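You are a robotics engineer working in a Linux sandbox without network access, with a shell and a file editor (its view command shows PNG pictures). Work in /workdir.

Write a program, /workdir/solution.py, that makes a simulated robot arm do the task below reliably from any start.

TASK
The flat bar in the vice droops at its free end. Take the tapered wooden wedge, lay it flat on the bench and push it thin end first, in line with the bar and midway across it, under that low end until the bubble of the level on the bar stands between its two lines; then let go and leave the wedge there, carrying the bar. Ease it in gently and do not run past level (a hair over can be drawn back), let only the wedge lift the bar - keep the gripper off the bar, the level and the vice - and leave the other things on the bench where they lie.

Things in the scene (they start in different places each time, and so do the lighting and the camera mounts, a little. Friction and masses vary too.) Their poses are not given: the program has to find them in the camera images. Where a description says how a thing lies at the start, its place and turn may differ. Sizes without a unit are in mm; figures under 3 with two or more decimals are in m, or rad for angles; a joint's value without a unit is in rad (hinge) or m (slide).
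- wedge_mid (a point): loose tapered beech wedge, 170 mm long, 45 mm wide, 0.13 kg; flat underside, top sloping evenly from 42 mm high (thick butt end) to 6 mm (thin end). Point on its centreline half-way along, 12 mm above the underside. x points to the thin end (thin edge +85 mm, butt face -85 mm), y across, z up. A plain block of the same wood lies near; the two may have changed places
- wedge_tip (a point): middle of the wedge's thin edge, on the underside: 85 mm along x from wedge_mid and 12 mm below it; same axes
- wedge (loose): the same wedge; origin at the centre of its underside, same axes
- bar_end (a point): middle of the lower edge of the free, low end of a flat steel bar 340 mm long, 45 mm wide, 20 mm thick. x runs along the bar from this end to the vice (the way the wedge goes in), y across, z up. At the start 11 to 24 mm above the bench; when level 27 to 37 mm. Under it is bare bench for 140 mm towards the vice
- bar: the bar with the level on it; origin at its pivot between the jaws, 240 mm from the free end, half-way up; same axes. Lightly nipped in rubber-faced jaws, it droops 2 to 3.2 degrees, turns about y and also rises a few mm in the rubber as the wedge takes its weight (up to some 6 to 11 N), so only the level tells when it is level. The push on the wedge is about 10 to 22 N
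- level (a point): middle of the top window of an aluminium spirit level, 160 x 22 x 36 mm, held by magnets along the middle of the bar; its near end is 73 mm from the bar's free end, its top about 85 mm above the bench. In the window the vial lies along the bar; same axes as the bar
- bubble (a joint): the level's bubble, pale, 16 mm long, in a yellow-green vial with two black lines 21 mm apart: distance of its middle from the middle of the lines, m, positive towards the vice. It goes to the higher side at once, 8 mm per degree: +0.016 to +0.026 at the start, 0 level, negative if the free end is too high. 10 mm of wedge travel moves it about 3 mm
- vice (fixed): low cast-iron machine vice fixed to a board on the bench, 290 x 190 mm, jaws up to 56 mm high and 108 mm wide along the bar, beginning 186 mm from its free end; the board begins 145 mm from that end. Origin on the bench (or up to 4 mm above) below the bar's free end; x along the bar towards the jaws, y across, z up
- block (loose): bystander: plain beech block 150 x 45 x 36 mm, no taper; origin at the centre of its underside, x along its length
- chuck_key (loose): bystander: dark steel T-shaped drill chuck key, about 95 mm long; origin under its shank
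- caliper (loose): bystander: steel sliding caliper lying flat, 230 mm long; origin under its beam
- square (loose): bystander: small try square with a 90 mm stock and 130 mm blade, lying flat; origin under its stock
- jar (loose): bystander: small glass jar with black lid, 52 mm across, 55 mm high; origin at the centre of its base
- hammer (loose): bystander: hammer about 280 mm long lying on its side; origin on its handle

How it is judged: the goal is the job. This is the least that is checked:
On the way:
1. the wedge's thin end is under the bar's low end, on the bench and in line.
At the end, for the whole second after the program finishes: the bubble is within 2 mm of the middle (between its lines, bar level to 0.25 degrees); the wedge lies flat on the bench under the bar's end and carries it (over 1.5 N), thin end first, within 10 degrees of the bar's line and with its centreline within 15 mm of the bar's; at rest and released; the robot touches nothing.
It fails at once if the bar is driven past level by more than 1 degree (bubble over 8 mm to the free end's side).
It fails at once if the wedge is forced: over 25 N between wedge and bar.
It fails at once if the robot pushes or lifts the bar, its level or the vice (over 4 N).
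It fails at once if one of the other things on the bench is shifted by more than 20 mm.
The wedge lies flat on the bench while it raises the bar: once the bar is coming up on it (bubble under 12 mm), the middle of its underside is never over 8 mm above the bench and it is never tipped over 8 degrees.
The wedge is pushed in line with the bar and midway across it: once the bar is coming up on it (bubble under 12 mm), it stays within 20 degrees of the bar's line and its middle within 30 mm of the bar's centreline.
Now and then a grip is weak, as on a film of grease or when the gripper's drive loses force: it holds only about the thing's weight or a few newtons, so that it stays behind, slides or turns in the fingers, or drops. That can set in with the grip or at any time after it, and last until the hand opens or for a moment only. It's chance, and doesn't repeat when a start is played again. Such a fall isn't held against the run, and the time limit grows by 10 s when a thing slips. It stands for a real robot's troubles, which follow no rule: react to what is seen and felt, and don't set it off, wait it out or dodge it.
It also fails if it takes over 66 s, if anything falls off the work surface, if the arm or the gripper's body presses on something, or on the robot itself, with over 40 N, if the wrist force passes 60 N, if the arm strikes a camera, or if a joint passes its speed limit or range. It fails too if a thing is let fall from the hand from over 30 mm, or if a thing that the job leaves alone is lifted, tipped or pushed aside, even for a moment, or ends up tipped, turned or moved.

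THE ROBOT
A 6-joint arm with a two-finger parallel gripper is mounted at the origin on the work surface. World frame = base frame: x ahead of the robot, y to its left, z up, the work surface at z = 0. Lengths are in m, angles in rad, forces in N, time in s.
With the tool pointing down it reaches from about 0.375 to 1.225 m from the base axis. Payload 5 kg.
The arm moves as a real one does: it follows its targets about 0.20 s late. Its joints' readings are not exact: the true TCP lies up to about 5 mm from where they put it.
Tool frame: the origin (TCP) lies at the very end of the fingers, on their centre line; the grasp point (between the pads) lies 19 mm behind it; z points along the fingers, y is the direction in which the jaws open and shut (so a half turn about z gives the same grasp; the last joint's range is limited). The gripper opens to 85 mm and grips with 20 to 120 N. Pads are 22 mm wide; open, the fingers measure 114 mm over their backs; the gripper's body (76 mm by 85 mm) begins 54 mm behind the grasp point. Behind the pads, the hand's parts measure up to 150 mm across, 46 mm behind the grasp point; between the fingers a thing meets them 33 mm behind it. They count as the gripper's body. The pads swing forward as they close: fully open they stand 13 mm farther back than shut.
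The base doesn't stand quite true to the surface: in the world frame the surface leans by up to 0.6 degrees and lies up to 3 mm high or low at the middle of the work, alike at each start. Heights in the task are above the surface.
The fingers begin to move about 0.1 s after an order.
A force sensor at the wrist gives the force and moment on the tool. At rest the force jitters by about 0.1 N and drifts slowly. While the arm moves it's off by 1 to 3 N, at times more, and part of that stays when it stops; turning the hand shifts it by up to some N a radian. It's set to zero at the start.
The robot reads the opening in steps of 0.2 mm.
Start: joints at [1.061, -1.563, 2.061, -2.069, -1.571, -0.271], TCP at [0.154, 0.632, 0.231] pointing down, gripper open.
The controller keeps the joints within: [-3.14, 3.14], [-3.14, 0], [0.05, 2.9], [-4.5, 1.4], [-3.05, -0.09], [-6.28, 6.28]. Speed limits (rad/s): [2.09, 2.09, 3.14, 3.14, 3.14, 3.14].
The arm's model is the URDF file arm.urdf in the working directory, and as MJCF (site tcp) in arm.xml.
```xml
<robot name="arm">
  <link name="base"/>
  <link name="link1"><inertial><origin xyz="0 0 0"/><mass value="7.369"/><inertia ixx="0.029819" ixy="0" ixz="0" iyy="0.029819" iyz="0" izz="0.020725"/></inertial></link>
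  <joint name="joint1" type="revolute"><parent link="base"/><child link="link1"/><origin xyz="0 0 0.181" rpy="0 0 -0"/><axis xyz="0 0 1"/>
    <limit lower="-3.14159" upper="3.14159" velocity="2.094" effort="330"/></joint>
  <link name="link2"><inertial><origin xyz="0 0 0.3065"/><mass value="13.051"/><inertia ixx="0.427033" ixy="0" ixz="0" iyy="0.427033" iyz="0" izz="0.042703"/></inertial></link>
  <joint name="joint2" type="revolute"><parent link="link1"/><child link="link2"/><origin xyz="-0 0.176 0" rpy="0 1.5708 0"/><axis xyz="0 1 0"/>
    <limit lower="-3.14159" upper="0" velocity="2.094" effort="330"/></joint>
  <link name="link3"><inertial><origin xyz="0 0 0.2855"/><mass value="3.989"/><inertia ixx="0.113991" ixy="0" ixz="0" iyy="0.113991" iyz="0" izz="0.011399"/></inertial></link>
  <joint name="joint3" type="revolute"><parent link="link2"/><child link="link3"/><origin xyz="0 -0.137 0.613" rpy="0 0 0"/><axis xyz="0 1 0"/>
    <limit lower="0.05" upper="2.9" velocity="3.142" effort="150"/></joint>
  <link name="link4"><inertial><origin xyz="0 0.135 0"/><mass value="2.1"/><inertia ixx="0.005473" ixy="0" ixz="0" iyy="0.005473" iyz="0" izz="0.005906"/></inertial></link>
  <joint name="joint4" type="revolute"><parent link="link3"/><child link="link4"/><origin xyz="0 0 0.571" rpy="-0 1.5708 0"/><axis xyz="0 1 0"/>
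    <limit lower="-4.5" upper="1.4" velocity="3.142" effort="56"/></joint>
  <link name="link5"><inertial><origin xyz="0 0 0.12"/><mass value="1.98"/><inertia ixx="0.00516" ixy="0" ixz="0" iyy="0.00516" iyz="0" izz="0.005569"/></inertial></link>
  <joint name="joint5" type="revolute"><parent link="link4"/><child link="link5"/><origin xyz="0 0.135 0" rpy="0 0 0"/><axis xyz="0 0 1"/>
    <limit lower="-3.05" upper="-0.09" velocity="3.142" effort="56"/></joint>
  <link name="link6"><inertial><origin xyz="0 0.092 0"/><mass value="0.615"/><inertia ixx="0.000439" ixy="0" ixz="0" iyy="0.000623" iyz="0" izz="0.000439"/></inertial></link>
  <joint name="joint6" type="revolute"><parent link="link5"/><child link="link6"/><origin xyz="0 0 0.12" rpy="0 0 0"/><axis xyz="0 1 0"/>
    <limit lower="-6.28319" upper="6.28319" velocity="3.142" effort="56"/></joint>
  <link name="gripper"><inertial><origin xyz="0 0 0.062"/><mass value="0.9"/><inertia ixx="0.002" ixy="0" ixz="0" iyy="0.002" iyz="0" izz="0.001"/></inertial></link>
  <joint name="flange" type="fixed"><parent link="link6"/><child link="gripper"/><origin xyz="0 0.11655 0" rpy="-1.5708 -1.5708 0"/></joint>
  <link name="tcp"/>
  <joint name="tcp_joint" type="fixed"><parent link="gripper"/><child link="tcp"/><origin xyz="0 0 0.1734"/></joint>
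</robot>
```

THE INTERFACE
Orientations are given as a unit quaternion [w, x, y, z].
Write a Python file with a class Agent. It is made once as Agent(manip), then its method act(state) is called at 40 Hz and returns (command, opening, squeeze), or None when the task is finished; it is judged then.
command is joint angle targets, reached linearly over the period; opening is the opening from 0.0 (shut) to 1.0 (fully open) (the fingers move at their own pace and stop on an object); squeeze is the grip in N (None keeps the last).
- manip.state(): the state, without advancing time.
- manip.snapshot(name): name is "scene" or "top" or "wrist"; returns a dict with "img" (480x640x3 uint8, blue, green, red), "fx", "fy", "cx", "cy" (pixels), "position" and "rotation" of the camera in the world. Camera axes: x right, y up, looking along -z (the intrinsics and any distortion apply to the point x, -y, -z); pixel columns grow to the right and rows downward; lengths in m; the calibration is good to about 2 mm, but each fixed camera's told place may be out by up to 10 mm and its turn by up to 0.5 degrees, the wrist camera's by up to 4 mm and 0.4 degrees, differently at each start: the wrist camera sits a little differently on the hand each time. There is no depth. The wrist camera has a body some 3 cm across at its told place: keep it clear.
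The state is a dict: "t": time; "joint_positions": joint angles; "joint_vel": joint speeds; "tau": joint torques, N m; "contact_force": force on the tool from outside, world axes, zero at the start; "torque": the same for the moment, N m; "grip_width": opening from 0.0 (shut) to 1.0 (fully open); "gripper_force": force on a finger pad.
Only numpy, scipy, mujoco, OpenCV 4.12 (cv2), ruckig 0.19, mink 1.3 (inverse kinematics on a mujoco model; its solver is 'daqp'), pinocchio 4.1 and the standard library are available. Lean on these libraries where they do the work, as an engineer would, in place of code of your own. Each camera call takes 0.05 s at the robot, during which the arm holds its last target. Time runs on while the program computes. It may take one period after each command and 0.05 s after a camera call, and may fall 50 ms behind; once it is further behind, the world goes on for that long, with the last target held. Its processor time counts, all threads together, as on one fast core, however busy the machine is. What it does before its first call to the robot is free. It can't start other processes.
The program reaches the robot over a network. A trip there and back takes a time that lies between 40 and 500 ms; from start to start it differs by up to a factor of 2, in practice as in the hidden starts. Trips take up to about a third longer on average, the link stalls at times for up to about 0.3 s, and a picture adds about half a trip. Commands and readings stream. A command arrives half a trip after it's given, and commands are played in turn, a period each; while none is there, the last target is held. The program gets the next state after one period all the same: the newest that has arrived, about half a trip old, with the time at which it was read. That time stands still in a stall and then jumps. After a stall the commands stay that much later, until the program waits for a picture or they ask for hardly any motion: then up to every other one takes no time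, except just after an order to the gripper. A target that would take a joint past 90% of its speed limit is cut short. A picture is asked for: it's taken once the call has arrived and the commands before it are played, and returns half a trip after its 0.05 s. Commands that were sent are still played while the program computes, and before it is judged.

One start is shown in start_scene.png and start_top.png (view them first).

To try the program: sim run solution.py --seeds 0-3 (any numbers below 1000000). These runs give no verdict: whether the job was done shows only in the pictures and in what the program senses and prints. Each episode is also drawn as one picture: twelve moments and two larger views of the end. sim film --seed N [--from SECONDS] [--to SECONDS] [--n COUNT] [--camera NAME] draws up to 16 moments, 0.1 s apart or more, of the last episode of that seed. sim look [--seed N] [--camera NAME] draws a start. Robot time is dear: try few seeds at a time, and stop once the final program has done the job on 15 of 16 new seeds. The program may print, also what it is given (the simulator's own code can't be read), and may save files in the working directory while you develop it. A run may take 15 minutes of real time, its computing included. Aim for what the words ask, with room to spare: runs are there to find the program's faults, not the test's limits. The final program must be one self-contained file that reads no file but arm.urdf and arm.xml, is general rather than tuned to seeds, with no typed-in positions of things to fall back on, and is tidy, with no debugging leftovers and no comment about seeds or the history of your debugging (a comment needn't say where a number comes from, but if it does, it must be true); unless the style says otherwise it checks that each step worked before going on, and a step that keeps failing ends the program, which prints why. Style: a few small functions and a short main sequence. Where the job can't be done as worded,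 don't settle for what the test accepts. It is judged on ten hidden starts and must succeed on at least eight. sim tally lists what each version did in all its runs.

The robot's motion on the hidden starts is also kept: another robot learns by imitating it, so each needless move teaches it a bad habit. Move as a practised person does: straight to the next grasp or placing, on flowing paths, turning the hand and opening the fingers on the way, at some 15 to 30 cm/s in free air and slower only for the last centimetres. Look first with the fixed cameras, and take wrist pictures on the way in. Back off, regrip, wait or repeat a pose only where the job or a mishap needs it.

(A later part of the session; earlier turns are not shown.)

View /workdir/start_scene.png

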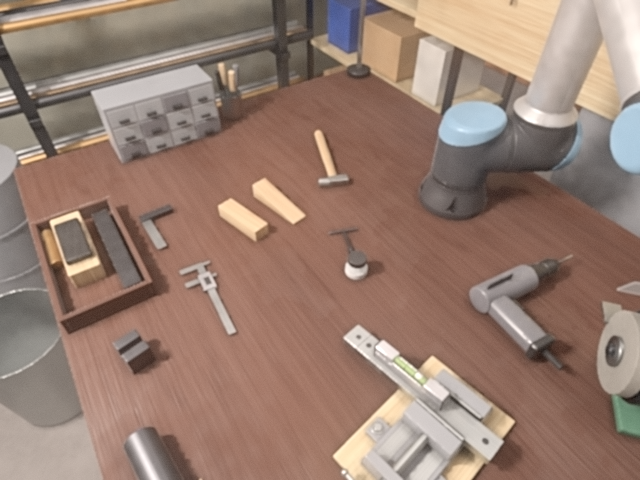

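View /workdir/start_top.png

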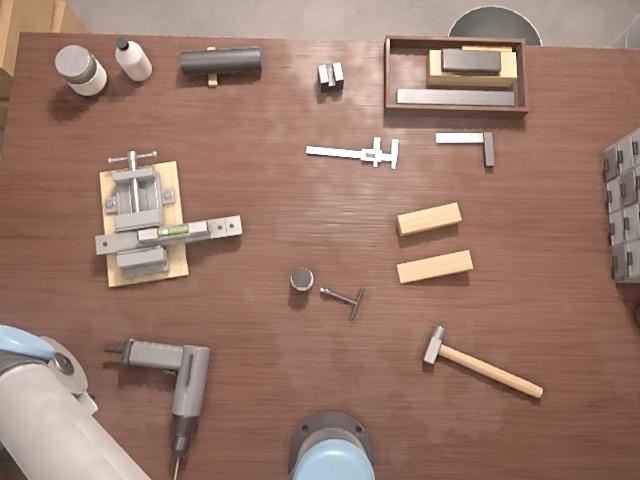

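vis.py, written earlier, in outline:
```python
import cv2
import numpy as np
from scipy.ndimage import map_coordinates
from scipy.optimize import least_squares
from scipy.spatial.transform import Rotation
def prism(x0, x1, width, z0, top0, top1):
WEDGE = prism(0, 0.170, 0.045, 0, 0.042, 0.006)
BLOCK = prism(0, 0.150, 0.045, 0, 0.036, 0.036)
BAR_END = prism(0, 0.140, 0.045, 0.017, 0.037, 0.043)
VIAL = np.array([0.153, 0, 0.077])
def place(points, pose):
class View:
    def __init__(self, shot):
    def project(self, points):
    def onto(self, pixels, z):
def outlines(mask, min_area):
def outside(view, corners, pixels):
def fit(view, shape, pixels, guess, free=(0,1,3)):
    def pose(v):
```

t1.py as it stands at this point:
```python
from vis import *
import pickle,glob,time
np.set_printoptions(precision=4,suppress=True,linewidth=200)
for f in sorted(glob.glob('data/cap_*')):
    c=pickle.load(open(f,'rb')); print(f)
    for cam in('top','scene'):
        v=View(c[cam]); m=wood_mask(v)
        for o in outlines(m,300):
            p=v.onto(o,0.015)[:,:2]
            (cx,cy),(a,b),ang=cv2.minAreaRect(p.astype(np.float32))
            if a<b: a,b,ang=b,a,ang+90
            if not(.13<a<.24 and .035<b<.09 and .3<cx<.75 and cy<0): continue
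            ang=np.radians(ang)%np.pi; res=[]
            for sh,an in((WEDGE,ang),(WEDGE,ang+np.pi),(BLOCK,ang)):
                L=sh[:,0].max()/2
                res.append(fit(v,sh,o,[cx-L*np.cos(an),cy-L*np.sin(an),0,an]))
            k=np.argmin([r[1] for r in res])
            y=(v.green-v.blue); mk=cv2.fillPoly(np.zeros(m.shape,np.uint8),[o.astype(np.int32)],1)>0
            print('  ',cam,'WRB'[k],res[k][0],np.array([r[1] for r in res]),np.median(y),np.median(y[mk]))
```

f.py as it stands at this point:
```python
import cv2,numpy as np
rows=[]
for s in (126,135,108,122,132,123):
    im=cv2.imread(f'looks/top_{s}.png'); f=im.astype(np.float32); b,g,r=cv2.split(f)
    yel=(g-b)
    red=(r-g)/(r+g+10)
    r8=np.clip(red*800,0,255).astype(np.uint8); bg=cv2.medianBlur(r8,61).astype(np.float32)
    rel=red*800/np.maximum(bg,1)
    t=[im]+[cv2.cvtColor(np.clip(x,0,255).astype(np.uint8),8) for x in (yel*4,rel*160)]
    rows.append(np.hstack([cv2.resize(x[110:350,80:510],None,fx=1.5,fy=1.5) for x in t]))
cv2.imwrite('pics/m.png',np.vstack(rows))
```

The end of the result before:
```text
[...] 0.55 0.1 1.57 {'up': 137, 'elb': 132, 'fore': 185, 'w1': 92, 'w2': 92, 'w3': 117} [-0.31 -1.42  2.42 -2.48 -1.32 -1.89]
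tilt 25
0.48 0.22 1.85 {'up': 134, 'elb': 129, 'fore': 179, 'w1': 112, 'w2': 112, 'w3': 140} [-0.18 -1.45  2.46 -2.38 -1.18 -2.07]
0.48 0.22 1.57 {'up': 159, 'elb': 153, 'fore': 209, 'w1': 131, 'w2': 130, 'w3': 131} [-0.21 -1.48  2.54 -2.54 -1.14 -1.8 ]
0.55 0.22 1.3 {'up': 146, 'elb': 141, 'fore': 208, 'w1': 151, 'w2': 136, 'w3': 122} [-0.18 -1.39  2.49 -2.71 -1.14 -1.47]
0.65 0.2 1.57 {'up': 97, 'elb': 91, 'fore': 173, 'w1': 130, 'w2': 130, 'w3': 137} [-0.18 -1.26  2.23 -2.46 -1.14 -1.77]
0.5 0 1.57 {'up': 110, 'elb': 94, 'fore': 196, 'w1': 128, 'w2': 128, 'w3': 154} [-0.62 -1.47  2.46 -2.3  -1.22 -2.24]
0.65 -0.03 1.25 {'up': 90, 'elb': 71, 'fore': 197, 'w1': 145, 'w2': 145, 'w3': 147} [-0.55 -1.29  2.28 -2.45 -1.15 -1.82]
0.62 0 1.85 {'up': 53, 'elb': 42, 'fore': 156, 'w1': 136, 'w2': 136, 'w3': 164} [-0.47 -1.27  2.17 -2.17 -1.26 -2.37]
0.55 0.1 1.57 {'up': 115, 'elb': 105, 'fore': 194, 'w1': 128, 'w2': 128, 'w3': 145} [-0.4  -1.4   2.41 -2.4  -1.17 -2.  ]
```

```bash
cd /workdir; cat > vis.py <<'E'
import cv2
import numpy as np
from scipy.ndimage import map_coordinates
from scipy.optimize import least_squares
from scipy.spatial.transform import Rotation
from scipy.special import ndtr


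class Failure(Exception):
    """A step cannot be done; the message says why."""


def prism(x0, x1, width, bottom, top0, top1):
    """Corners of a bar-shaped solid whose top slopes from top0 at x0 to top1 at x1."""
    return np.array([[x, y, z] for x, top in ((x0, top0), (x1, top1))
                     for y in (-width / 2, width / 2) for z in (bottom, top)])


WEDGE = [prism(0, 0.170, 0.045, 0, 0.042, 0.006)]
BLOCK = [prism(0, 0.150, 0.045, 0, 0.036, 0.036)]
BAR = [prism(0, 0.240, 0.045, 0.019, 0.037, 0.048), prism(0.073, 0.233, 0.022, 0.040, 0.076, 0.083)]
VIAL = np.array([0.153, 0, 0.078])


def place(points, pose):
    """World coordinates of points given in the frame of a pose."""
    c, s = np.cos(pose[3]), np.sin(pose[3])
    return np.asarray(points) @ [[c, s, 0], [-s, c, 0], [0, 0, 1]] + pose[:3]


def local(points, pose):
    """Coordinates of world points in the frame of a pose."""
    return place(points - pose[:3], np.array([0, 0, 0, -pose[3]]))


def shifted(pose, x=0.0, y=0.0, z=0.0, turn=0.0):
    """A pose moved along its own axes."""
    return np.r_[place([x, y, z], pose), pose[3] + turn]


class View:
    """One picture with its camera's geometry."""

    def __init__(self, shot):
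        self.blue, self.green, self.red = cv2.split(shot["img"].astype(np.float32))
        self.yellow = self.green - self.blue
        self.eye = np.array(shot["position"])
        self.axes = Rotation.from_quat(shot["rotation"], scalar_first=True).as_matrix() * [1, -1, -1]
        self.focal = np.array([shot["fx"], shot["fy"]])
        self.centre = np.array([shot["cx"], shot["cy"]])

    def project(self, points):
        seen = (points - self.eye) @ self.axes
        return seen[..., :2] / seen[..., 2:] * self.focal + self.centre

    def onto(self, pixels, z):
        """Where the rays through the pixels meet the plane at height z."""
        flat = (np.atleast_2d(pixels) - self.centre) / self.focal
        rays = np.c_[flat, np.ones(len(flat))] @ self.axes.T
        return self.eye + rays * (z - self.eye[2]) / rays[:, 2:]

    def sample(self, channel, points):
        pixels = self.project(points)
        return map_coordinates(channel, [pixels[..., 1], pixels[..., 0]], order=1, mode="nearest")


def grid(xs, ys, z):
    x, y = np.meshgrid(xs, ys)
    return np.dstack([x, y, np.full_like(x, z)])


def outlines(mask, min_area):
    found = cv2.findContours(mask.astype(np.uint8), cv2.RETR_EXTERNAL, cv2.CHAIN_APPROX_NONE)[0]
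    return [c[:, 0] for c in found if cv2.contourArea(c) >= min_area]


def rectangle(points):
    """Centre, length, width and direction of the smallest rectangle round points on the bench."""
    centre, (a, b), degrees = cv2.minAreaRect(points[:, :2].astype(np.float32))
    return np.array(centre), max(a, b), min(a, b), np.radians(degrees + 90 * (a < b))


def outside(view, corners, pixels):
    """How far each pixel lies outside the silhouette of a convex solid."""
    flat = view.project(corners)
    hull = flat[cv2.convexHull(flat.astype(np.float32), returnPoints=False)[:, 0]]
    edge = np.roll(hull, -1, 0) - hull
    normal = edge[:, ::-1] * [1, -1] / np.linalg.norm(edge, axis=1, keepdims=True)
    return (pixels @ normal.T - (hull * normal).sum(1)).max(1)


def fit(view, shape, outline, guess, free=(0, 1, 3)):
    """The pose at which a shape's silhouette matches an outline, and the mean misfit in pixels."""
    pose, free = np.array(guess, float), list(free)

    def misfit(values):
        pose[free] = values
        return np.min([outside(view, place(part, pose), outline) for part in shape], axis=0) + 0.5

    best = least_squares(misfit, pose[free], loss="cauchy", x_scale="jac", xtol=1e-4, max_nfev=25)
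    return pose, np.abs(misfit(best.x)).mean()


def wood_outlines(view, min_area):
    """Outlines of the pale wooden things, each cut half-way between its colour and the bench's."""
    bench = np.median(view.yellow[::8, ::8])
    found = []
    for rough in outlines(view.yellow > bench + 13, min_area):
        region = cv2.fillPoly(np.zeros(view.yellow.shape, np.uint8), [rough], 1)
        rim = cv2.dilate(region, np.ones((9, 9), np.uint8))
        cut = (np.median(view.yellow[region > 0]) + np.median(view.yellow[rim > region])) / 2
        found += outlines((view.yellow > cut) & (rim > 0), min_area)
    return found


def find_wood(top, scene):
    """Poses of the wedge and the block, told apart by their silhouettes in both fixed cameras."""
    beside = wood_outlines(scene, 200)
    pieces = []
    for outline in wood_outlines(top, 600):
        centre, length, width, yaw = rectangle(top.onto(outline, 0.02))
        if not (0.13 < length < 0.20 and 0.035 < width < 0.07):
            continue
        middle = np.r_[centre, 0]
        other = min(beside, key=lambda o: np.linalg.norm(o.mean(0) - scene.project(middle)))
        fits = []
        for shape, turn in ((WEDGE, 0), (WEDGE, np.pi), (BLOCK, 0)):
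            pose, error = fit(top, shape, outline, shifted(np.r_[middle, yaw + turn], x=-0.08))
            pose2,e2=fit(scene, shape, other, pose)
            fits.append((error + e2, pose,pose2))
        pieces.append(fits)
    return pieces


def find_vial(view):
    green = (view.yellow > 28) & (view.green > view.red + 3)
    green = cv2.morphologyEx(green.astype(np.uint8), cv2.MORPH_CLOSE, np.ones((9, 9), np.uint8))
    for outline in outlines(green, 30):
        centre, length, width, yaw = rectangle(view.onto(outline, VIAL[2]))
        if 0.04 < length < 0.085 and width < 0.025:
            return np.r_[centre, 0, yaw]
    raise Failure("the level's vial is not in sight")


def redness(view):
    return (view.red - view.green) / (view.red + view.green + 10)


def find_bar(top):
    vial = find_vial(top)
    patch = grid(np.linspace(-0.11, 0.11, 45), np.linspace(-0.11, 0.11, 45), 0.01)
    board = top.sample(top.yellow, place(patch, vial)) > np.median(top.yellow[::8, ::8]) + 13
    guess = shifted(shifted(vial, turn=np.pi * (patch[board][:, 0].mean() < 0)), x=-VIAL[0])
    red = redness(top)
    bench = np.median(top.sample(red, place(grid(np.linspace(-0.05, 0.12, 20), [-0.05, 0.05], 0), guess)))
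    grey = cv2.morphologyEx((red < 0.6 * bench).astype(np.uint8), cv2.MORPH_OPEN, np.ones((5, 5), np.uint8))
    on_bar = tuple(top.project(place([0.05, 0, 0.04], guess)))
    outline = max(outlines(grey, 0), key=lambda o: cv2.pointPolygonTest(o, on_bar, True))
    x, y, _ = local(top.onto(outline, 0.03), guess).T
    outline = outline[(x > -0.03) & (x < 0.125) & (abs(y) < 0.05)]
    guess, _ = fit(top, BAR, outline, guess)
    return fit(top, BAR, outline, guess)+(vial,outline)


def find_clutter(top):
    chroma = np.clip(top.red - top.blue, 0, 255).astype(np.uint8)
    red = np.clip(800 * redness(top), 0, 255).astype(np.uint8)
    grey = (chroma < 0.6 * cv2.medianBlur(chroma, 61)) & (red < 0.7 * cv2.medianBlur(red, 61))
    return grey
E
cat > t1.py <<'E'
from vis import *
import pickle,glob,time
np.set_printoptions(precision=4,suppress=True,linewidth=200)
for f in sorted(glob.glob('data/cap_*')):
    c=pickle.load(open(f,'rb')); t0=time.time();top,sc=View(c['top']),View(c['scene'])
    for p in find_wood(top,sc):
        k=np.argmin([a[0] for a in p]);print('  ','WRB'[k],np.array([a[0] for a in p]),p[k][1],p[k][2]-p[k][1])
    t1=time.time();b,e,v,o=find_bar(top);print(f,b,round(e,2),local(v[:3],b),round(t1-t0,2),round(time.time()-t1,2))
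ims=[]
for f in sorted(glob.glob('looks/*')):
    s=dict(c['top']);s['img']=im=cv2.imread(f);top=View(s)
    try:
        b,e,v,o=find_bar(top);print(f,round(e,2),local(v[:3],b),end=' | ')
        g=find_clutter(top);im=im.copy();im[g]=(255,128,0)
        for x,y in o: im[y,x]=(0,0,255)
        for q in top.project(place(BAR[0],b)): cv2.circle(im,tuple(q.round().astype(int)),1,(0,255,0),-1)
    except Exception as ex: print(f,repr(ex))
    ims.append(im[110:350,170:510])
cv2.imwrite('pics/m.png',np.vstack([np.hstack(ims[i:i+6]) for i in range(0,48,6)]))
E
python t1.py
```

View /workdir/pics/m.png

```text
   B [1.9136 1.4853 1.1445] [ 0.4264 -0.3108  0.      1.3111] [ 0.0151 -0.0049  0.     -0.0051]
   W [1.0772 3.1227 3.342 ] [ 0.5499 -0.3081  0.      1.5989] [ 0.0126 -0.0049  0.     -0.0196]
   R [8.21   7.492  8.0379] [0.6244 0.4438 0.     3.352 ] [0.0221 0.0006 0.     0.1418]
data/cap_00.pkl [0.486  0.2414 0.     1.7847] 0.45 [0.1489 0.0053 0.    ] 0.09 0.01
   W [2.0982 3.3255 3.8797] [ 0.4555 -0.33    0.      1.6109] [-0.0238 -0.0047  0.     -0.0629]
   R [3.0206 2.2716 2.9382] [ 0.6109 -0.1262  0.      4.9608] [-0.0116 -0.0183  0.     -0.1355]
data/cap_01.pkl [ 0.5983 -0.0087  0.      1.3158] 0.59 [0.1509 0.0055 0.    ] 0.07 0.01
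   W [0.7298 3.3185 3.2237] [ 0.4402 -0.342   0.      1.6925] [ 0.0009  0.0116  0.     -0.0117]
   R [2.4202 1.8616 2.0779] [ 0.5773 -0.1693  0.      4.8138] [ 0.0023  0.008   0.     -0.1017]
data/cap_02.pkl [0.5971 0.0653 0.     1.5994] 0.48 [0.1427 0.0061 0.    ] 0.05 0.01
   B [2.445  1.5579 1.4637] [ 0.4968 -0.3436  0.      1.8355] [-0.0139  0.0203  0.     -0.0496]
   W [1.2137 2.8029 3.2599] [ 0.5841 -0.3311  0.      1.4603] [-0.0146  0.0207  0.     -0.0179]
data/cap_03.pkl [0.5903 0.0574 0.     1.3554] 0.7 [0.1508 0.0054 0.    ] 0.05 0.01
   W [1.1451 3.0168 3.1604] [ 0.4036 -0.3343  0.      1.3459] [ 0.0039 -0.0081  0.     -0.0095]
   B [2.3687 1.9504 1.9142] [ 0.5933 -0.3423  0.      1.6207] [ 0.0005 -0.0054  0.     -0.0456]
data/cap_04.pkl [0.532  0.2063 0.     1.4593] 0.57 [0.1485 0.0044 0.    ] 0.05 0.01
   W [1.2338 3.1168 3.7652] [ 0.4308 -0.3185  0.      1.7521] [ 0.0024 -0.008   0.      0.0036]
   R [2.1576 1.7153 1.9665] [ 0.6051 -0.1305  0.      4.6982] [ 0.004  -0.0177  0.     -0.0546]
   W [6.1709 6.2561 8.1338] [0.7849 0.1481 0.     2.9127] [-0.0091  0.0204  0.      0.0284]
data/cap_05.pkl [0.5465 0.0321 0.     1.3503] 0.72 [0.1483 0.0048 0.    ] 0.07 0.01
   B [2.1666 1.7641 1.6006] [ 0.4303 -0.3416  0.      1.3864] [-0.0158  0.0085  0.     -0.0644]
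   W [1.2548 3.6764 3.7469] [ 0.5907 -0.3425  0.      1.7417] [-0.0141  0.0067  0.     -0.0291]
data/cap_06.pkl [0.5707 0.1436 0.     1.4294] 0.5 [0.149  0.0057 0.    ] 0.06 0.01
   R [1.8889 1.4789 1.8879] [ 0.4466 -0.1834  0.      4.5029] [ 0.0039 -0.0151  0.     -0.0404]
   W [0.9763 3.4228 3.5625] [ 0.5678 -0.3557  0.      1.6707] [ 0.0056  0.0032  0.     -0.0257]
data/cap_07.pkl [0.4881 0.1623 0.     1.5087] 0.34 [0.1498 0.0052 0.    ] 0.05 0.01
   W [1.0726 2.9355 2.8944] [ 0.4094 -0.342   0.      1.3762] [ 0.0035  0.0022  0.     -0.0285]
   R [2.4381 1.8487 2.6115] [ 0.5612 -0.1655  0.      4.682 ] [ 0.0058 -0.0101  0.     -0.0948]
data/cap_08.pkl [0.5094 0.1445 0.     1.7088] 0.28 [0.1506 0.004  0.    ] 0.05 0.01
   B [2.0481 1.5144 1.4811] [ 0.4085 -0.3313  0.      1.0319] [-0.011   0.0052  0.      0.0148]
   W [0.8478 2.7166 2.5776] [ 0.5618 -0.329   0.      1.3292] [-0.0127  0.0087  0.      0.0015]
   R [6.9935 6.3848 6.4491] [0.6752 0.3099 0.     3.2753] [-0.0093  0.017   0.      0.0784]
data/cap_09.pkl [0.5169 0.1195 0.     1.7013] 0.42 [0.1507 0.0031 0.    ] 0.08 0.01
   W [0.6422 3.5958 3.2867] [ 0.4562 -0.3497  0.      1.8004] [ 0.0075 -0.0066  0.      0.0048]
   R [2.1753 1.556  2.2437] [ 0.5279 -0.2249  0.      4.9532] [ 0.0043 -0.0167  0.     -0.0701]
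   B [7.2036 5.8381 5.5947] [0.7191 0.2741 0.     2.8953] [ -0.0878   0.0324   0.     -31.582 ]
data/cap_10.pkl [0.5007 0.1559 0.     1.3376] 0.28 [0.1494 0.0027 0.    ] 0.08 0.01
   B [2.2279 1.7797 1.756 ] [ 0.41   -0.3203  0.      1.6962] [-0.0017  0.0085  0.     -0.044 ]
   W [1.1882 3.1918 3.5452] [ 0.5638 -0.3436  0.      1.6452] [-0.0014  0.008   0.     -0.0288]
data/cap_11.pkl [0.4735 0.1647 0.     1.3875] 0.27 [0.1382 0.0029 0.    ] 0.05 0.01
looks/top_100.png 0.63 [0.1509 0.0045 0.    ] | looks/top_101.png 0.31 [0.1456 0.0012 0.    ] | looks/top_102.png 0.3 [0.1494 0.0001 0.    ] | looks/top_103.png 0.27 [0.1516 0.0031 0.    ] | looks/top_104.png 0.49 [0.1422 0.0034 0.    ] | looks/top_105.png 0.3 [0.1538 0.0025 0.    ] | looks/top_106.png 0.44 [0.1502 0.003  0.    ] | looks/top_107.png 0.37 [0.1494 0.0035 0.    ] | looks/top_108.png 0.43 [0.1452 0.0033 0.    ] | looks/top_109.png 0.27 [ 0.1523 -0.0006  0.    ] | looks/top_110.png 0.29 [0.1454 0.0026 0.    ] | looks/top_111.png 0.46 [0.1498 0.0037 0.    ] | looks/top_112.png 0.43 [0.1412 0.0046 0.    ] | looks/top_113.png 0.48 [0.1388 0.005  0.    ] | looks/top_114.png 0.43 [0.1566 0.0045 0.    ] | looks/top_115.png 0.27 [0.1553 0.0033 0.    ] | looks/top_116.png 0.63 [0.1554 0.006  0.    ] | looks/top_117.png 0.28 [0.1522 0.0013 0.    ] | looks/top_118.png 0.57 [0.1529 0.0035 0.    ] | looks/top_119.png 0.26 [0.1528 0.0027 0.    ] | looks/top_120.png 0.58 [0.1506 0.0042 0.    ] | looks/top_121.png Failure("the level's vial is not in sight")
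looks/top_122.png 0.52 [0.1392 0.0029 0.    ] | looks/top_123.png 0.33 [0.1412 0.0021 0.    ] | looks/top_124.png 0.33 [0.1527 0.0019 0.    ] | looks/top_125.png 0.44 [0.1522 0.0041 0.    ] | looks/top_126.png 0.37 [0.1478 0.0025 0.    ] | looks/top_127.png 0.25 [0.1403 0.0011 0.    ] | looks/top_128.png 0.24 [0.1486 0.003  0.    ] | looks/top_129.png 0.41 [0.152  0.0035 0.    ] | looks/top_130.png 0.6 [0.1489 0.0034 0.    ] | looks/top_131.png 0.46 [0.1429 0.0029 0.    ] | looks/top_132.png 0.46 [0.1505 0.0033 0.    ] | looks/top_133.png 0.89 [0.139  0.0037 0.    ] | looks/top_134.png 0.25 [0.1512 0.0017 0.    ] | looks/top_135.png 0.26 [0.1412 0.0011 0.    ] | looks/top_136.png 0.26 [0.1539 0.0034 0.    ] | looks/top_137.png 0.34 [0.1505 0.0035 0.    ] | looks/top_138.png Failure("the level's vial is not in sight")
looks/top_139.png Failure("the level's vial is not in sight")
looks/top_140.png 0.26 [0.1541 0.0026 0.    ] | looks/top_141.png 0.37 [0.1514 0.0017 0.    ] | looks/top_142.png 0.26 [0.1556 0.0032 0.    ] | looks/top_143.png 0.29 [ 0.1539 -0.0001  0.    ] | looks/top_144.png 0.38 [0.1414 0.0028 0.    ] | looks/top_145.png 0.3 [0.1551 0.0006 0.    ] | looks/top_146.png 0.28 [ 0.1525 -0.0005  0.    ] | looks/top_147.png 0.6 [0.1504 0.0048 0.    ] |
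```

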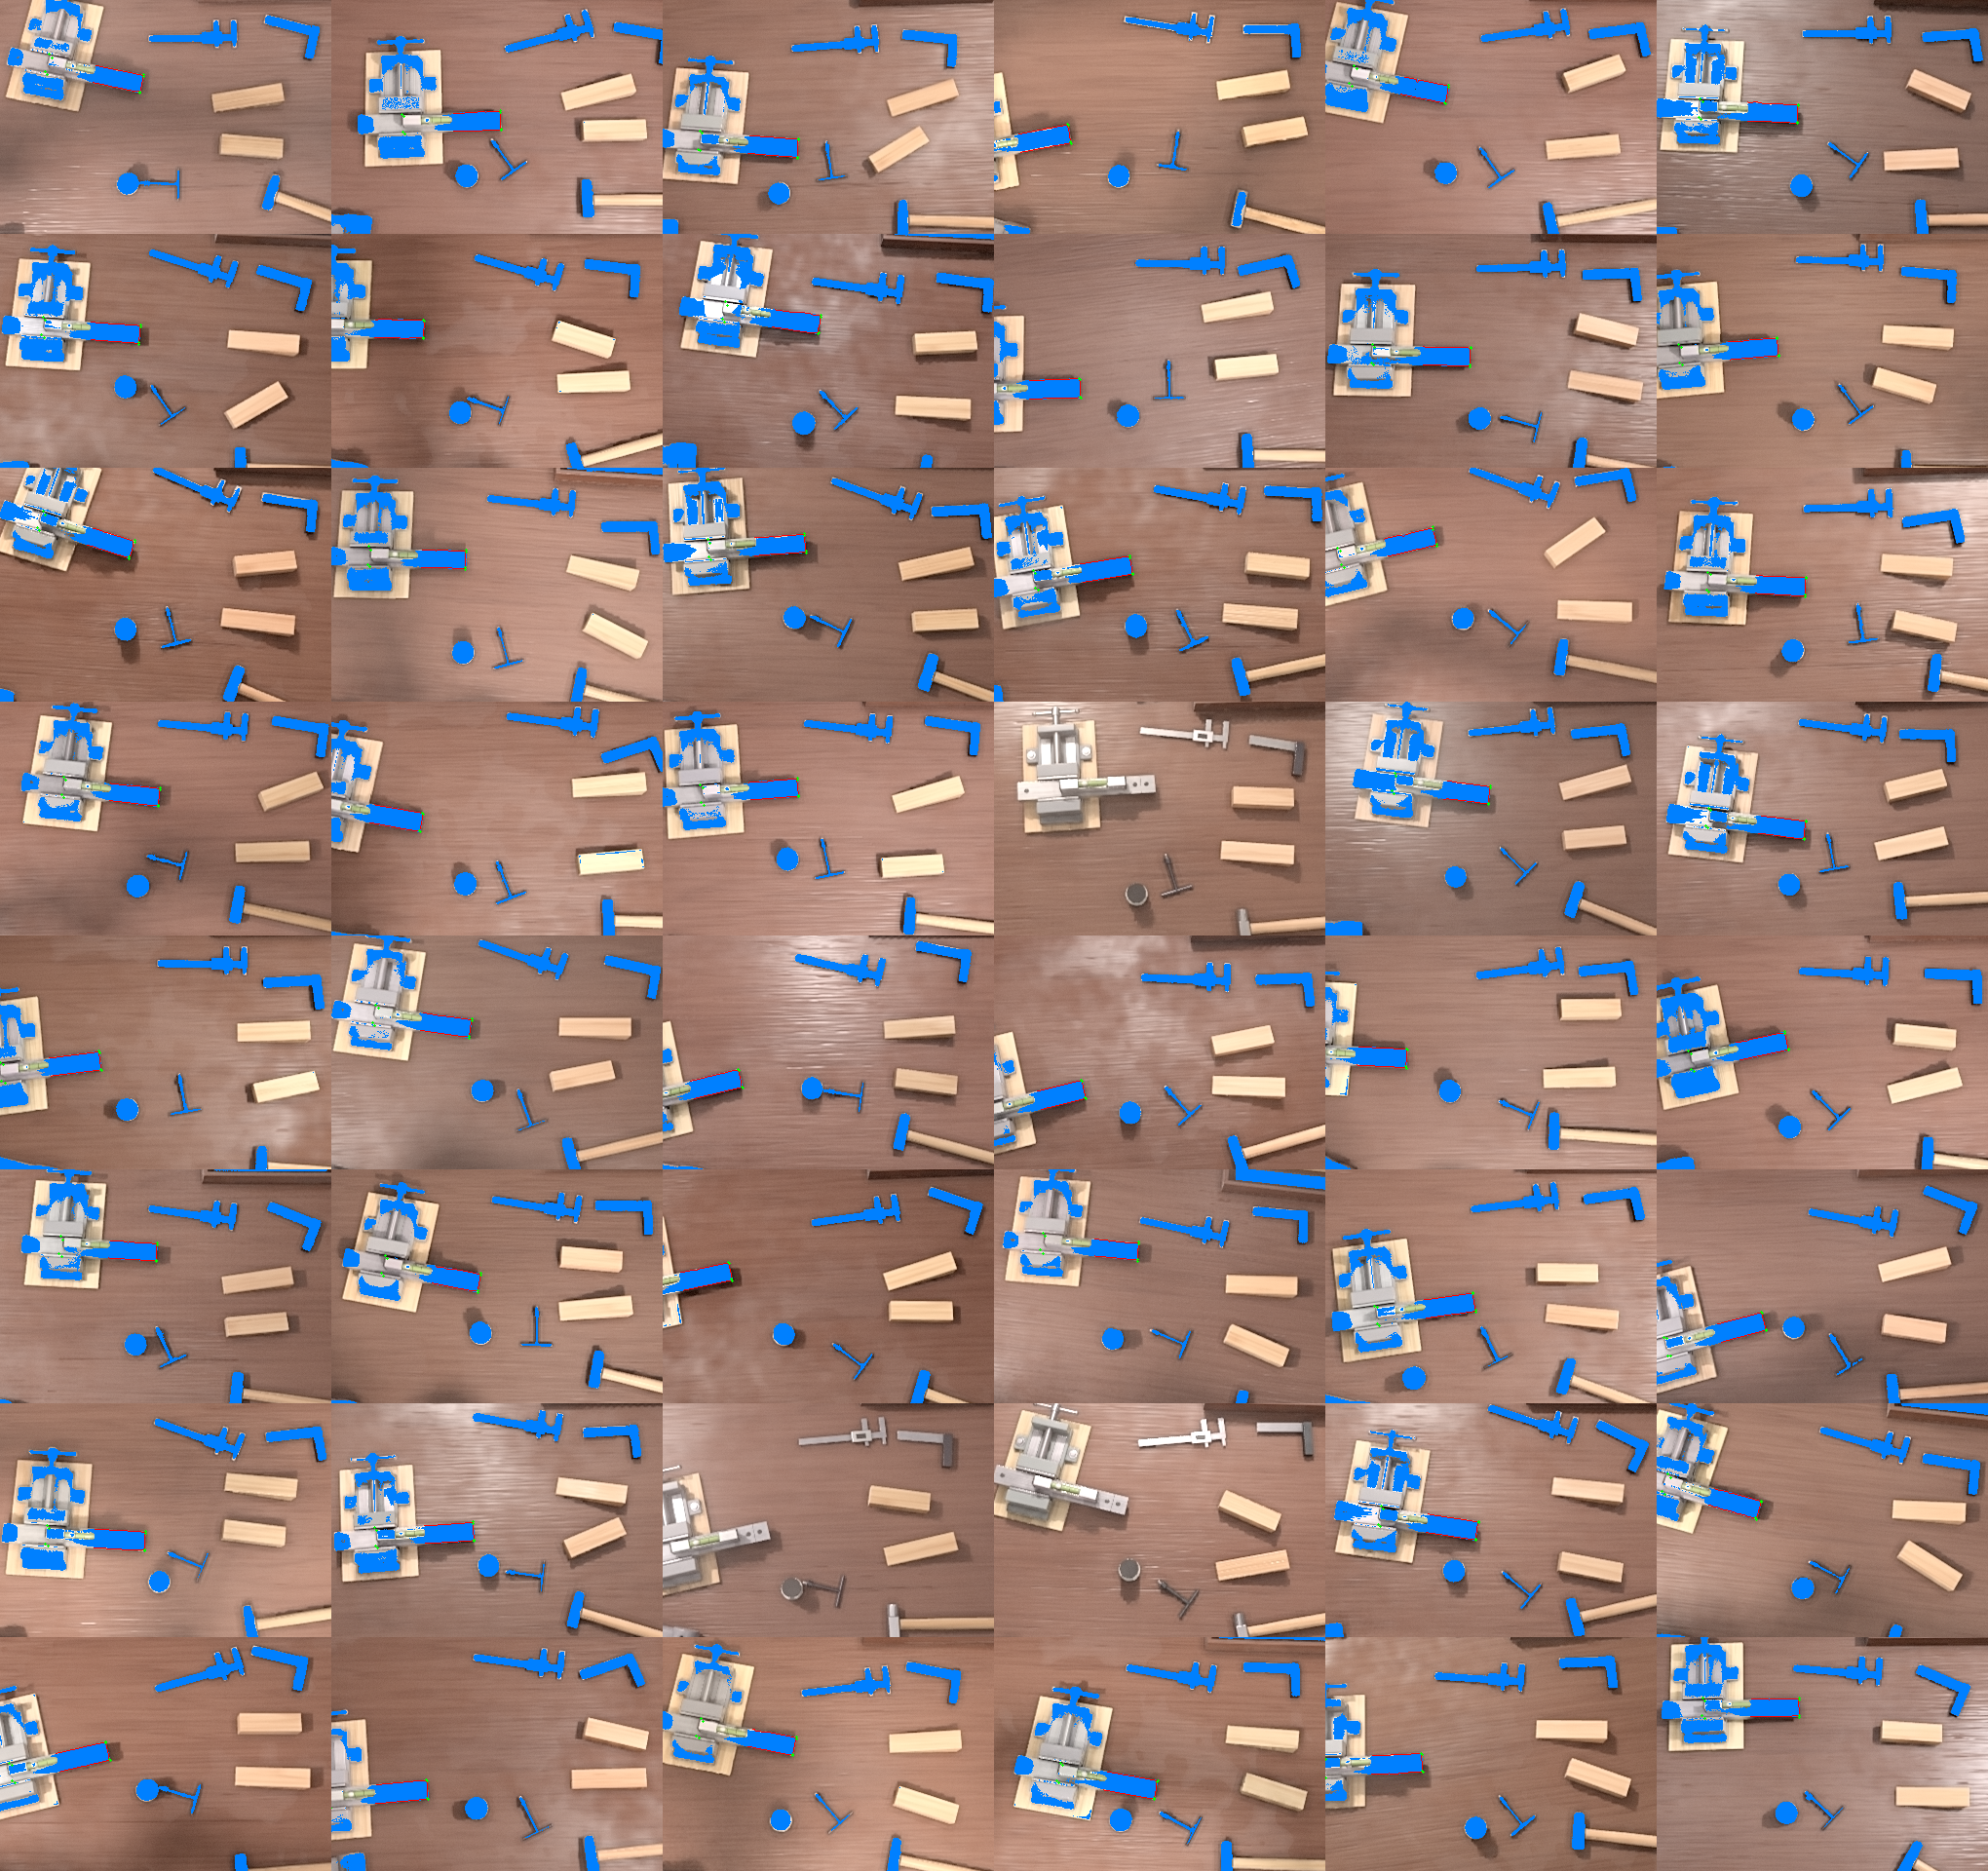

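```bash
cd /workdir; python - <<'E'
s=open('vis.py').read()
a=s.index('def find_wood');b=s.index('def redness')
s=s[:a]+'''def find_wood(top, scene):
    """Poses of the wedge (the longer piece of wood) and the block."""
    pieces = []
    for outline in wood_outlines(top, 600):
        points = top.onto(outline, 0.02)
        centre, length, width, yaw = rectangle(points)
        filled = cv2.contourArea(points[:, :2].astype(np.float32)) / (length * width)
        if 0.13 < length < 0.20 and 0.035 < width < 0.07 and filled > 0.8:
            pieces.append((length, outline, np.r_[centre, 0, yaw]))
    if len(pieces) != 2:
        raise Failure(f"{len(pieces)} pieces of wood are in sight instead of the wedge and the block")
    (_, outline, middle), (_, wedge_outline, wedge_middle) = sorted(pieces, key=lambda piece: piece[0])
    block, _ = fit(top, BLOCK, outline, shifted(middle, x=-0.075))
    side = min(wood_outlines(scene, 200), key=lambda o: np.linalg.norm(o.mean(0) - scene.project(wedge_middle[:3])))
    fits = [fit(top, WEDGE, wedge_outline, shifted(shifted(wedge_middle, turn=turn), x=-0.085)) for turn in (0, np.pi)]
    wedge, _ = min(fits, key=lambda f: f[1] + fit(scene, WEDGE, side, f[0])[1])
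    return wedge, block


def find_vial(view):
    """Rough pose of the greenest thing of the vial's size."""
    greenness = view.green - view.red
    green = (view.yellow > np.median(view.yellow[::8, ::8]) + 10) & (greenness > -8)
    green = cv2.morphologyEx(green.astype(np.uint8), cv2.MORPH_CLOSE, np.ones((7, 7), np.uint8))
    found = []
    for outline in outlines(green, 30):
        centre, length, width, yaw = rectangle(view.onto(outline, VIAL[2]))
        if 0.035 < length < 0.10 and width < 0.03:
            found.append((view.sample(greenness + view.yellow, np.r_[centre, VIAL[2]][None])[0], np.r_[centre, 0, yaw]))
    if not found:
        raise Failure("the level's vial is not in sight")
    return max(found, key=lambda f: f[0])[1]


'''+s[b:]
open('vis.py','w').write(s)
E
cat > t1.py <<'E'
from vis import *
import pickle,glob,time
np.set_printoptions(precision=4,suppress=True,linewidth=200)
for f in sorted(glob.glob('data/cap_*')):
    c=pickle.load(open(f,'rb'));top,sc=View(c['top']),View(c['scene'])
    print(find_wood(top,sc))
for f in sorted(glob.glob('looks/*')):
    s=dict(c['top']);s['img']=im=cv2.imread(f);top=View(s)
    L=[]
    for outline in wood_outlines(top, 600):
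        points = top.onto(outline, 0.02)
        centre, length, width, yaw = rectangle(points)
        filled = cv2.contourArea(points[:, :2].astype(np.float32)) / (length * width)
        if 0.12 < length < 0.22 and 0.03 < width < 0.08: L.append((round(length*1e3),round(width*1e3),round(filled,2)))
    try:
        b,e,v,o=find_bar(top);print(f,round(e,2),local(v[:3],b),sorted(L))
    except Exception as ex: print(f,repr(ex))
E
python t1.py
cat > explore_tail.py <<'E'

import mink, mujoco, ruckig, pickle, os, time
DT=0.025
LEAN=np.radians(15)
TCP=np.array([0.012,0,0.018])
def tool(hand):
    return mink.SE3.from_rotation_and_translation(mink.SO3.from_matrix(Rotation.from_euler('xyz',[np.pi,-LEAN,hand[3]]).as_matrix()),place(TCP,hand))
def ramp(length,speed,acc=0.8,jerk=5):
    i=ruckig.InputParameter(1); i.target_position=[max(length,1e-5)]; i.max_velocity=[speed]; i.max_acceleration=[acc]; i.max_jerk=[jerk]
    tr=ruckig.Trajectory(1); ruckig.Ruckig(1).calculate(i,tr)
    n=int(np.ceil(tr.duration/DT))
    return np.array([tr.at_time(t)[0][0] for t in np.linspace(0,tr.duration,n+1)[1:]])/max(length,1e-5)
class Agent:
    def __init__(s,manip):
        s.m=manip; s.model=mujoco.MjModel.from_xml_path('arm.xml'); s.cfg=mink.Configuration(s.model)
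        s.task=mink.FrameTask('tcp','site',1,1); s.g=None; s.open=1.0; s.log=[]; s.pics=[]; s.hand=np.zeros(4); s.tag=''
    def ik(s,hand):
        s.cfg.update(s.q); s.task.set_target(tool(hand))
        for _ in range(30):
            s.cfg.integrate_inplace(mink.solve_ik(s.cfg,[s.task],1.0,'daqp',damping=1e-6),1.0)
            if np.linalg.norm(s.task.compute_error(s.cfg))<1e-5: break
        return s.cfg.q.copy()
    def act(s,st):
        s.st=st
        if s.g is None: s.q=np.array(st['joint_positions']); s.g=s.main()
        try: next(s.g)
        except StopIteration:
            pickle.dump((s.log,s.pics),open('data/ex_%d.pkl'%time.time(),'wb')); return None
        s.log.append((st,s.hand.copy(),s.q.copy(),s.tag))
        return s.q,s.open,80
    def snap(s,n,tag):
        p=s.m.snapshot(n); s.pics.append((n,tag,p,s.m.state(),s.hand.copy())); return View(p)
    def move(s,to,v,stop=None):
        a=s.hand.copy()
        for f in ramp(np.linalg.norm((to-a)*[1,1,1,.15]),v):
            s.hand=a+f*(to-a); s.q=s.ik(s.hand); yield
            if stop and stop(): return
    def wait(s,t):
        for _ in range(int(t/DT)): yield
    def main(s):
        top,sc=s.snap('top','start'),s.snap('scene','start')
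        w,blk=find_wood(top,sc); bar=find_bar(top)[0]
        w[3]=(w[3]+np.pi)%(2*np.pi)-np.pi; bar[3]=(bar[3]+np.pi)%(2*np.pi)-np.pi
        def jm(h,L):
            a=s.q; s.q=a+[np.arctan2(h[1],h[0])-1.3,0,0,0,0,0] if L>1 else a; b=s.ik(h); s.hand=h
            for f in ramp(L,.3): s.q=a+f*(b-a); yield
        s.tag='go'
        yield from jm(shifted(w,x=.04,z=.12),1.1); yield from s.wait(.1)
        v=s.snap('wrist','hover')
        o=min(wood_outlines(v,3000),key=lambda o:np.linalg.norm(o.mean(0)-v.project(place([.07,0,.02],w))))
        w2,e=fit(v,WEDGE,o[::4],w); print(w,w2,e,fit(v,WEDGE,o[::4],w2,(0,1,2,3)),bar)
        bar=bar+(w2-w)*[1,1,0,0]
        s.open=.8; s.tag='down'
        yield from s.move(w2,.15); yield from s.wait(.2); s.snap('wrist','open'); s.open=0; s.tag='close'; yield from s.wait(.8)
        s.snap('wrist','grip'); s.tag='lift'
        yield from s.move(shifted(w2,z=.07),.15); yield from s.wait(.3); s.snap('wrist','lift'); s.tag='carry'
        yield from s.move(shifted(bar,x=-.18,z=.07),.25); yield from s.move(shifted(bar,x=-.18,z=.008),.15); yield from s.wait(.4)
        f0=s.st['contact_force'][2]; s.tag='land'
        yield from s.move(shifted(bar,x=-.18,z=-.008),.004,lambda:s.st['contact_force'][2]-f0>3); yield from s.wait(.5)
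        print('land',s.hand,s.st['contact_force'],f0); s.tag='push'
        s.snap('top','land')
        for x in(-.11,-.09,-.075):
            yield from s.move(shifted(bar,x=x,z=s.hand[2]),.03,lambda:np.linalg.norm(s.st['contact_force'])>30); yield from s.wait(.4)
            for n in('top','scene','wrist'): s.snap(n,'push')
        s.open=.8; s.tag='rel'; yield from s.wait(.7); s.snap('top','rel')
        yield from s.move(shifted(s.hand,z=.14),.2); yield from s.wait(.3); s.snap('wrist','up');s.snap('top','up')
        yield from s.move(shifted(bar,x=.13,z=.12),.2); yield from s.wait(.4); s.snap('wrist','truth')
E
cat vis.py explore_tail.py > explore.py; sim run explore.py --seeds 0
```

```text
(array([ 0.5499, -0.3081,  0.    ,  1.5989]), array([ 0.4263, -0.3109,  0.    ,  1.3111]))
(array([ 0.4555, -0.33  ,  0.    ,  1.6109]), array([ 0.6446, -0.2867,  0.    ,  1.7759]))
(array([ 0.4402, -0.342 ,  0.    ,  1.6925]), array([ 0.5865, -0.3168,  0.    ,  1.6281]))
(array([ 0.584 , -0.3311,  0.    ,  1.4589]), array([ 0.4968, -0.3436,  0.    ,  1.8355]))
(array([ 0.4036, -0.3343,  0.    ,  1.3459]), array([ 0.5933, -0.3423,  0.    ,  1.6207]))
(array([ 0.4308, -0.3185,  0.    ,  1.7521]), array([ 0.5987, -0.2777,  0.    ,  1.5201]))
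(array([ 0.5907, -0.3425,  0.    ,  1.7417]), array([ 0.4303, -0.3416,  0.    ,  1.3864]))
(array([ 0.5678, -0.3557,  0.    ,  1.6707]), array([ 0.4138, -0.3267,  0.    ,  1.344 ]))
(array([ 0.4094, -0.342 ,  0.    ,  1.3762]), array([ 0.5533, -0.3138,  0.    ,  1.5134]))
(array([ 0.5619, -0.3291,  0.    ,  1.3301]), array([ 0.4085, -0.3313,  0.    ,  1.0319]))
(array([ 0.4562, -0.3497,  0.    ,  1.8004]), array([ 0.5608, -0.3699,  0.    ,  1.7894]))
(array([ 0.5638, -0.3436,  0.    ,  1.6452]), array([ 0.41  , -0.3203,  0.    ,  1.6962]))
looks/top_100.png 0.64 [0.1507 0.0043 0.    ] [(152, 48, 0.92), (155, 50, 0.56), (179, 48, 0.88)]
looks/top_101.png 0.32 [0.1549 0.001  0.    ] [(157, 48, 0.93), (160, 55, 0.49), (187, 51, 0.89), (190, 75, 0.41)]
looks/top_102.png 0.3 [ 0.1504 -0.      0.    ] [(151, 45, 0.93), (159, 69, 0.41), (179, 47, 0.9), (184, 60, 0.39)]
looks/top_103.png 0.27 [0.1529 0.0029 0.    ] [(158, 49, 0.92), (165, 60, 0.54), (184, 50, 0.9), (192, 80, 0.43)]
looks/top_104.png 0.49 [0.1512 0.0029 0.    ] [(156, 49, 0.91), (162, 58, 0.51), (181, 47, 0.91), (192, 77, 0.41)]
looks/top_105.png 0.3 [0.1538 0.0025 0.    ] [(155, 53, 0.9), (160, 50, 0.54), (183, 48, 0.89), (191, 35, 0.71), (191, 78, 0.39)]
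looks/top_106.png 0.44 [0.1503 0.0024 0.    ] [(153, 45, 0.93), (176, 50, 0.87), (186, 76, 0.39)]
looks/top_107.png 0.37 [0.1495 0.0023 0.    ] [(151, 52, 0.93), (154, 53, 0.53), (179, 48, 0.89), (186, 77, 0.43)]
looks/top_108.png 0.54 [0.1555 0.0021 0.    ] [(157, 50, 0.91), (182, 48, 0.93), (190, 69, 0.36), (195, 71, 0.68)]
looks/top_109.png 0.28 [0.1513 0.0007 0.    ] [(156, 50, 0.92), (161, 71, 0.45), (181, 55, 0.85), (192, 74, 0.42)]
looks/top_110.png 0.29 [0.1536 0.0018 0.    ] [(153, 52, 0.9), (158, 55, 0.5), (180, 48, 0.88), (188, 68, 0.39)]
looks/top_111.png 0.42 [0.1509 0.0032 0.    ] [(150, 49, 0.92), (159, 60, 0.49), (177, 51, 0.88), (189, 75, 0.43)]
looks/top_112.png 0.43 [0.1498 0.0032 0.    ] [(152, 46, 0.91), (180, 46, 0.89)]
looks/top_113.png 0.51 [0.1482 0.0027 0.    ] [(152, 50, 0.93), (177, 54, 0.85), (185, 72, 0.41), (189, 76, 0.39)]
looks/top_114.png 0.45 [0.1565 0.0034 0.    ] [(160, 47, 0.91), (186, 49, 0.9)]
looks/top_115.png 0.28 [0.1553 0.0032 0.    ] [(157, 52, 0.91), (183, 48, 0.9)]
looks/top_116.png 0.64 [0.1556 0.0056 0.    ] [(161, 47, 0.53), (162, 48, 0.93), (179, 48, 0.92)]
looks/top_117.png 0.28 [0.1522 0.0013 0.    ] [(153, 48, 0.9), (159, 55, 0.52), (179, 52, 0.84)]
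looks/top_118.png 0.57 [0.1539 0.0027 0.    ] [(161, 47, 0.91), (181, 46, 0.92), (188, 79, 0.42)]
looks/top_119.png 0.26 [0.1525 0.0024 0.    ] [(161, 48, 0.9), (186, 54, 0.87)]
looks/top_120.png 0.58 [0.1506 0.0024 0.    ] [(152, 47, 0.92), (152, 50, 0.53), (181, 49, 0.88), (188, 78, 0.41)]
looks/top_121.png 0.65 [0.1514 0.0018 0.    ] [(155, 49, 0.9), (178, 46, 0.88)]
looks/top_122.png 0.51 [0.1501 0.0013 0.    ] [(153, 46, 0.9), (181, 46, 0.9)]
looks/top_123.png 0.33 [0.1494 0.002  0.    ] [(154, 48, 0.91), (179, 45, 0.91)]
looks/top_124.png 0.32 [0.1537 0.0023 0.    ] [(160, 47, 0.92), (160, 62, 0.49), (182, 51, 0.91), (187, 75, 0.36)]
looks/top_125.png 0.44 [0.1522 0.0025 0.    ] [(156, 47, 0.92), (162, 56, 0.5), (179, 51, 0.88), (191, 79, 0.43)]
looks/top_126.png 0.34 [0.1487 0.0026 0.    ] [(152, 46, 0.92), (160, 61, 0.49), (177, 48, 0.9)]
looks/top_127.png 0.25 [0.1504 0.0009 0.    ] [(153, 50, 0.91), (160, 59, 0.51), (178, 48, 0.89)]
looks/top_128.png 0.24 [0.1487 0.0032 0.    ] [(152, 51, 0.93), (161, 65, 0.48), (179, 47, 0.92), (190, 76, 0.41)]
looks/top_129.png 0.41 [0.152  0.0033 0.    ] [(152, 51, 0.92), (182, 47, 0.9), (188, 76, 0.43)]
looks/top_130.png 0.62 [0.1491 0.003  0.    ] [(150, 44, 0.91), (175, 47, 0.87), (186, 80, 0.4)]
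looks/top_131.png 0.47 [0.1509 0.0024 0.    ] [(153, 53, 0.92), (160, 56, 0.52), (182, 49, 0.88), (188, 76, 0.44)]
looks/top_132.png 0.47 [0.1503 0.0032 0.    ] [(155, 46, 0.95), (183, 48, 0.9)]
looks/top_133.png 0.96 [0.1496 0.0053 0.    ] [(152, 48, 0.92), (176, 48, 0.91), (187, 79, 0.4)]
looks/top_134.png 0.25 [0.1522 0.0016 0.    ] [(150, 49, 0.93), (169, 71, 0.39), (176, 47, 0.9), (191, 75, 0.4)]
looks/top_135.png 0.26 [0.1511 0.001  0.    ] [(154, 49, 0.91), (180, 49, 0.89)]
looks/top_136.png 0.26 [0.154  0.0023 0.    ] [(154, 48, 0.92), (180, 54, 0.84), (191, 74, 0.42)]
looks/top_137.png 0.35 [0.1517 0.0034 0.    ] [(153, 46, 0.93), (179, 53, 0.85)]
looks/top_138.png 0.36 [0.1506 0.0016 0.    ] [(151, 49, 0.91), (179, 46, 0.91)]
looks/top_139.png 0.51 [0.1489 0.0032 0.    ] [(151, 51, 0.89), (178, 45, 0.91)]
looks/top_140.png 0.28 [0.1538 0.0023 0.    ] [(154, 47, 0.91), (178, 49, 0.88)]
looks/top_141.png 0.37 [0.1518 0.0025 0.    ] [(154, 51, 0.92), (158, 56, 0.5), (182, 51, 0.88), (192, 78, 0.41)]
looks/top_142.png 0.26 [0.1556 0.0028 0.    ] [(159, 48, 0.9), (182, 47, 0.93), (192, 74, 0.31)]
looks/top_143.png 0.29 [0.1541 0.0017 0.    ] [(157, 53, 0.91), (184, 46, 0.93), (192, 74, 0.36)]
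looks/top_144.png 0.39 [0.1517 0.0025 0.    ] [(154, 49, 0.93), (161, 59, 0.51), (180, 51, 0.89), (191, 78, 0.41)]
looks/top_145.png 0.3 [0.1553 0.0001 0.    ] [(155, 49, 0.91), (181, 51, 0.86), (190, 75, 0.4)]
looks/top_146.png 0.28 [0.1525 0.0011 0.    ] [(153, 46, 0.91), (175, 51, 0.87)]
looks/top_147.png 0.61 [0.1515 0.0046 0.    ] [(151, 50, 0.92), (177, 46, 0.93), (181, 54, 0.53), (186, 76, 0.43)]
seed 0: ran (25.44 s, 0.05 s of it while the program computed)
  peaks (forces smoothed over 0.04 s; joint_speed as a share of its limit): {'wrist_N': 21.82, 'joint_speed': 0.26}
  printed:
    [ 0.45549708 -0.32996273  0.          1.61086113] [ 0.4495021  -0.33376809  0.          1.59181012] 0.45322063604927876 (array([ 4.49557803e-01, -3.33878650e-01, -1.08528784e-03,  1.59198064e+00]), np.float64(0.3585586134980973)) [ 0.598261   -0.00869468  0.          1.31575804]
    land [ 5.46855179e-01 -1.86677688e-01  5.47512319e-04  1.31575804e+00] [-2.80611566  2.97872083 20.31862185] -1.1810555541296148
seed 0 drawn, picture: /workdir/pics/film_13_0.png
1 run
```

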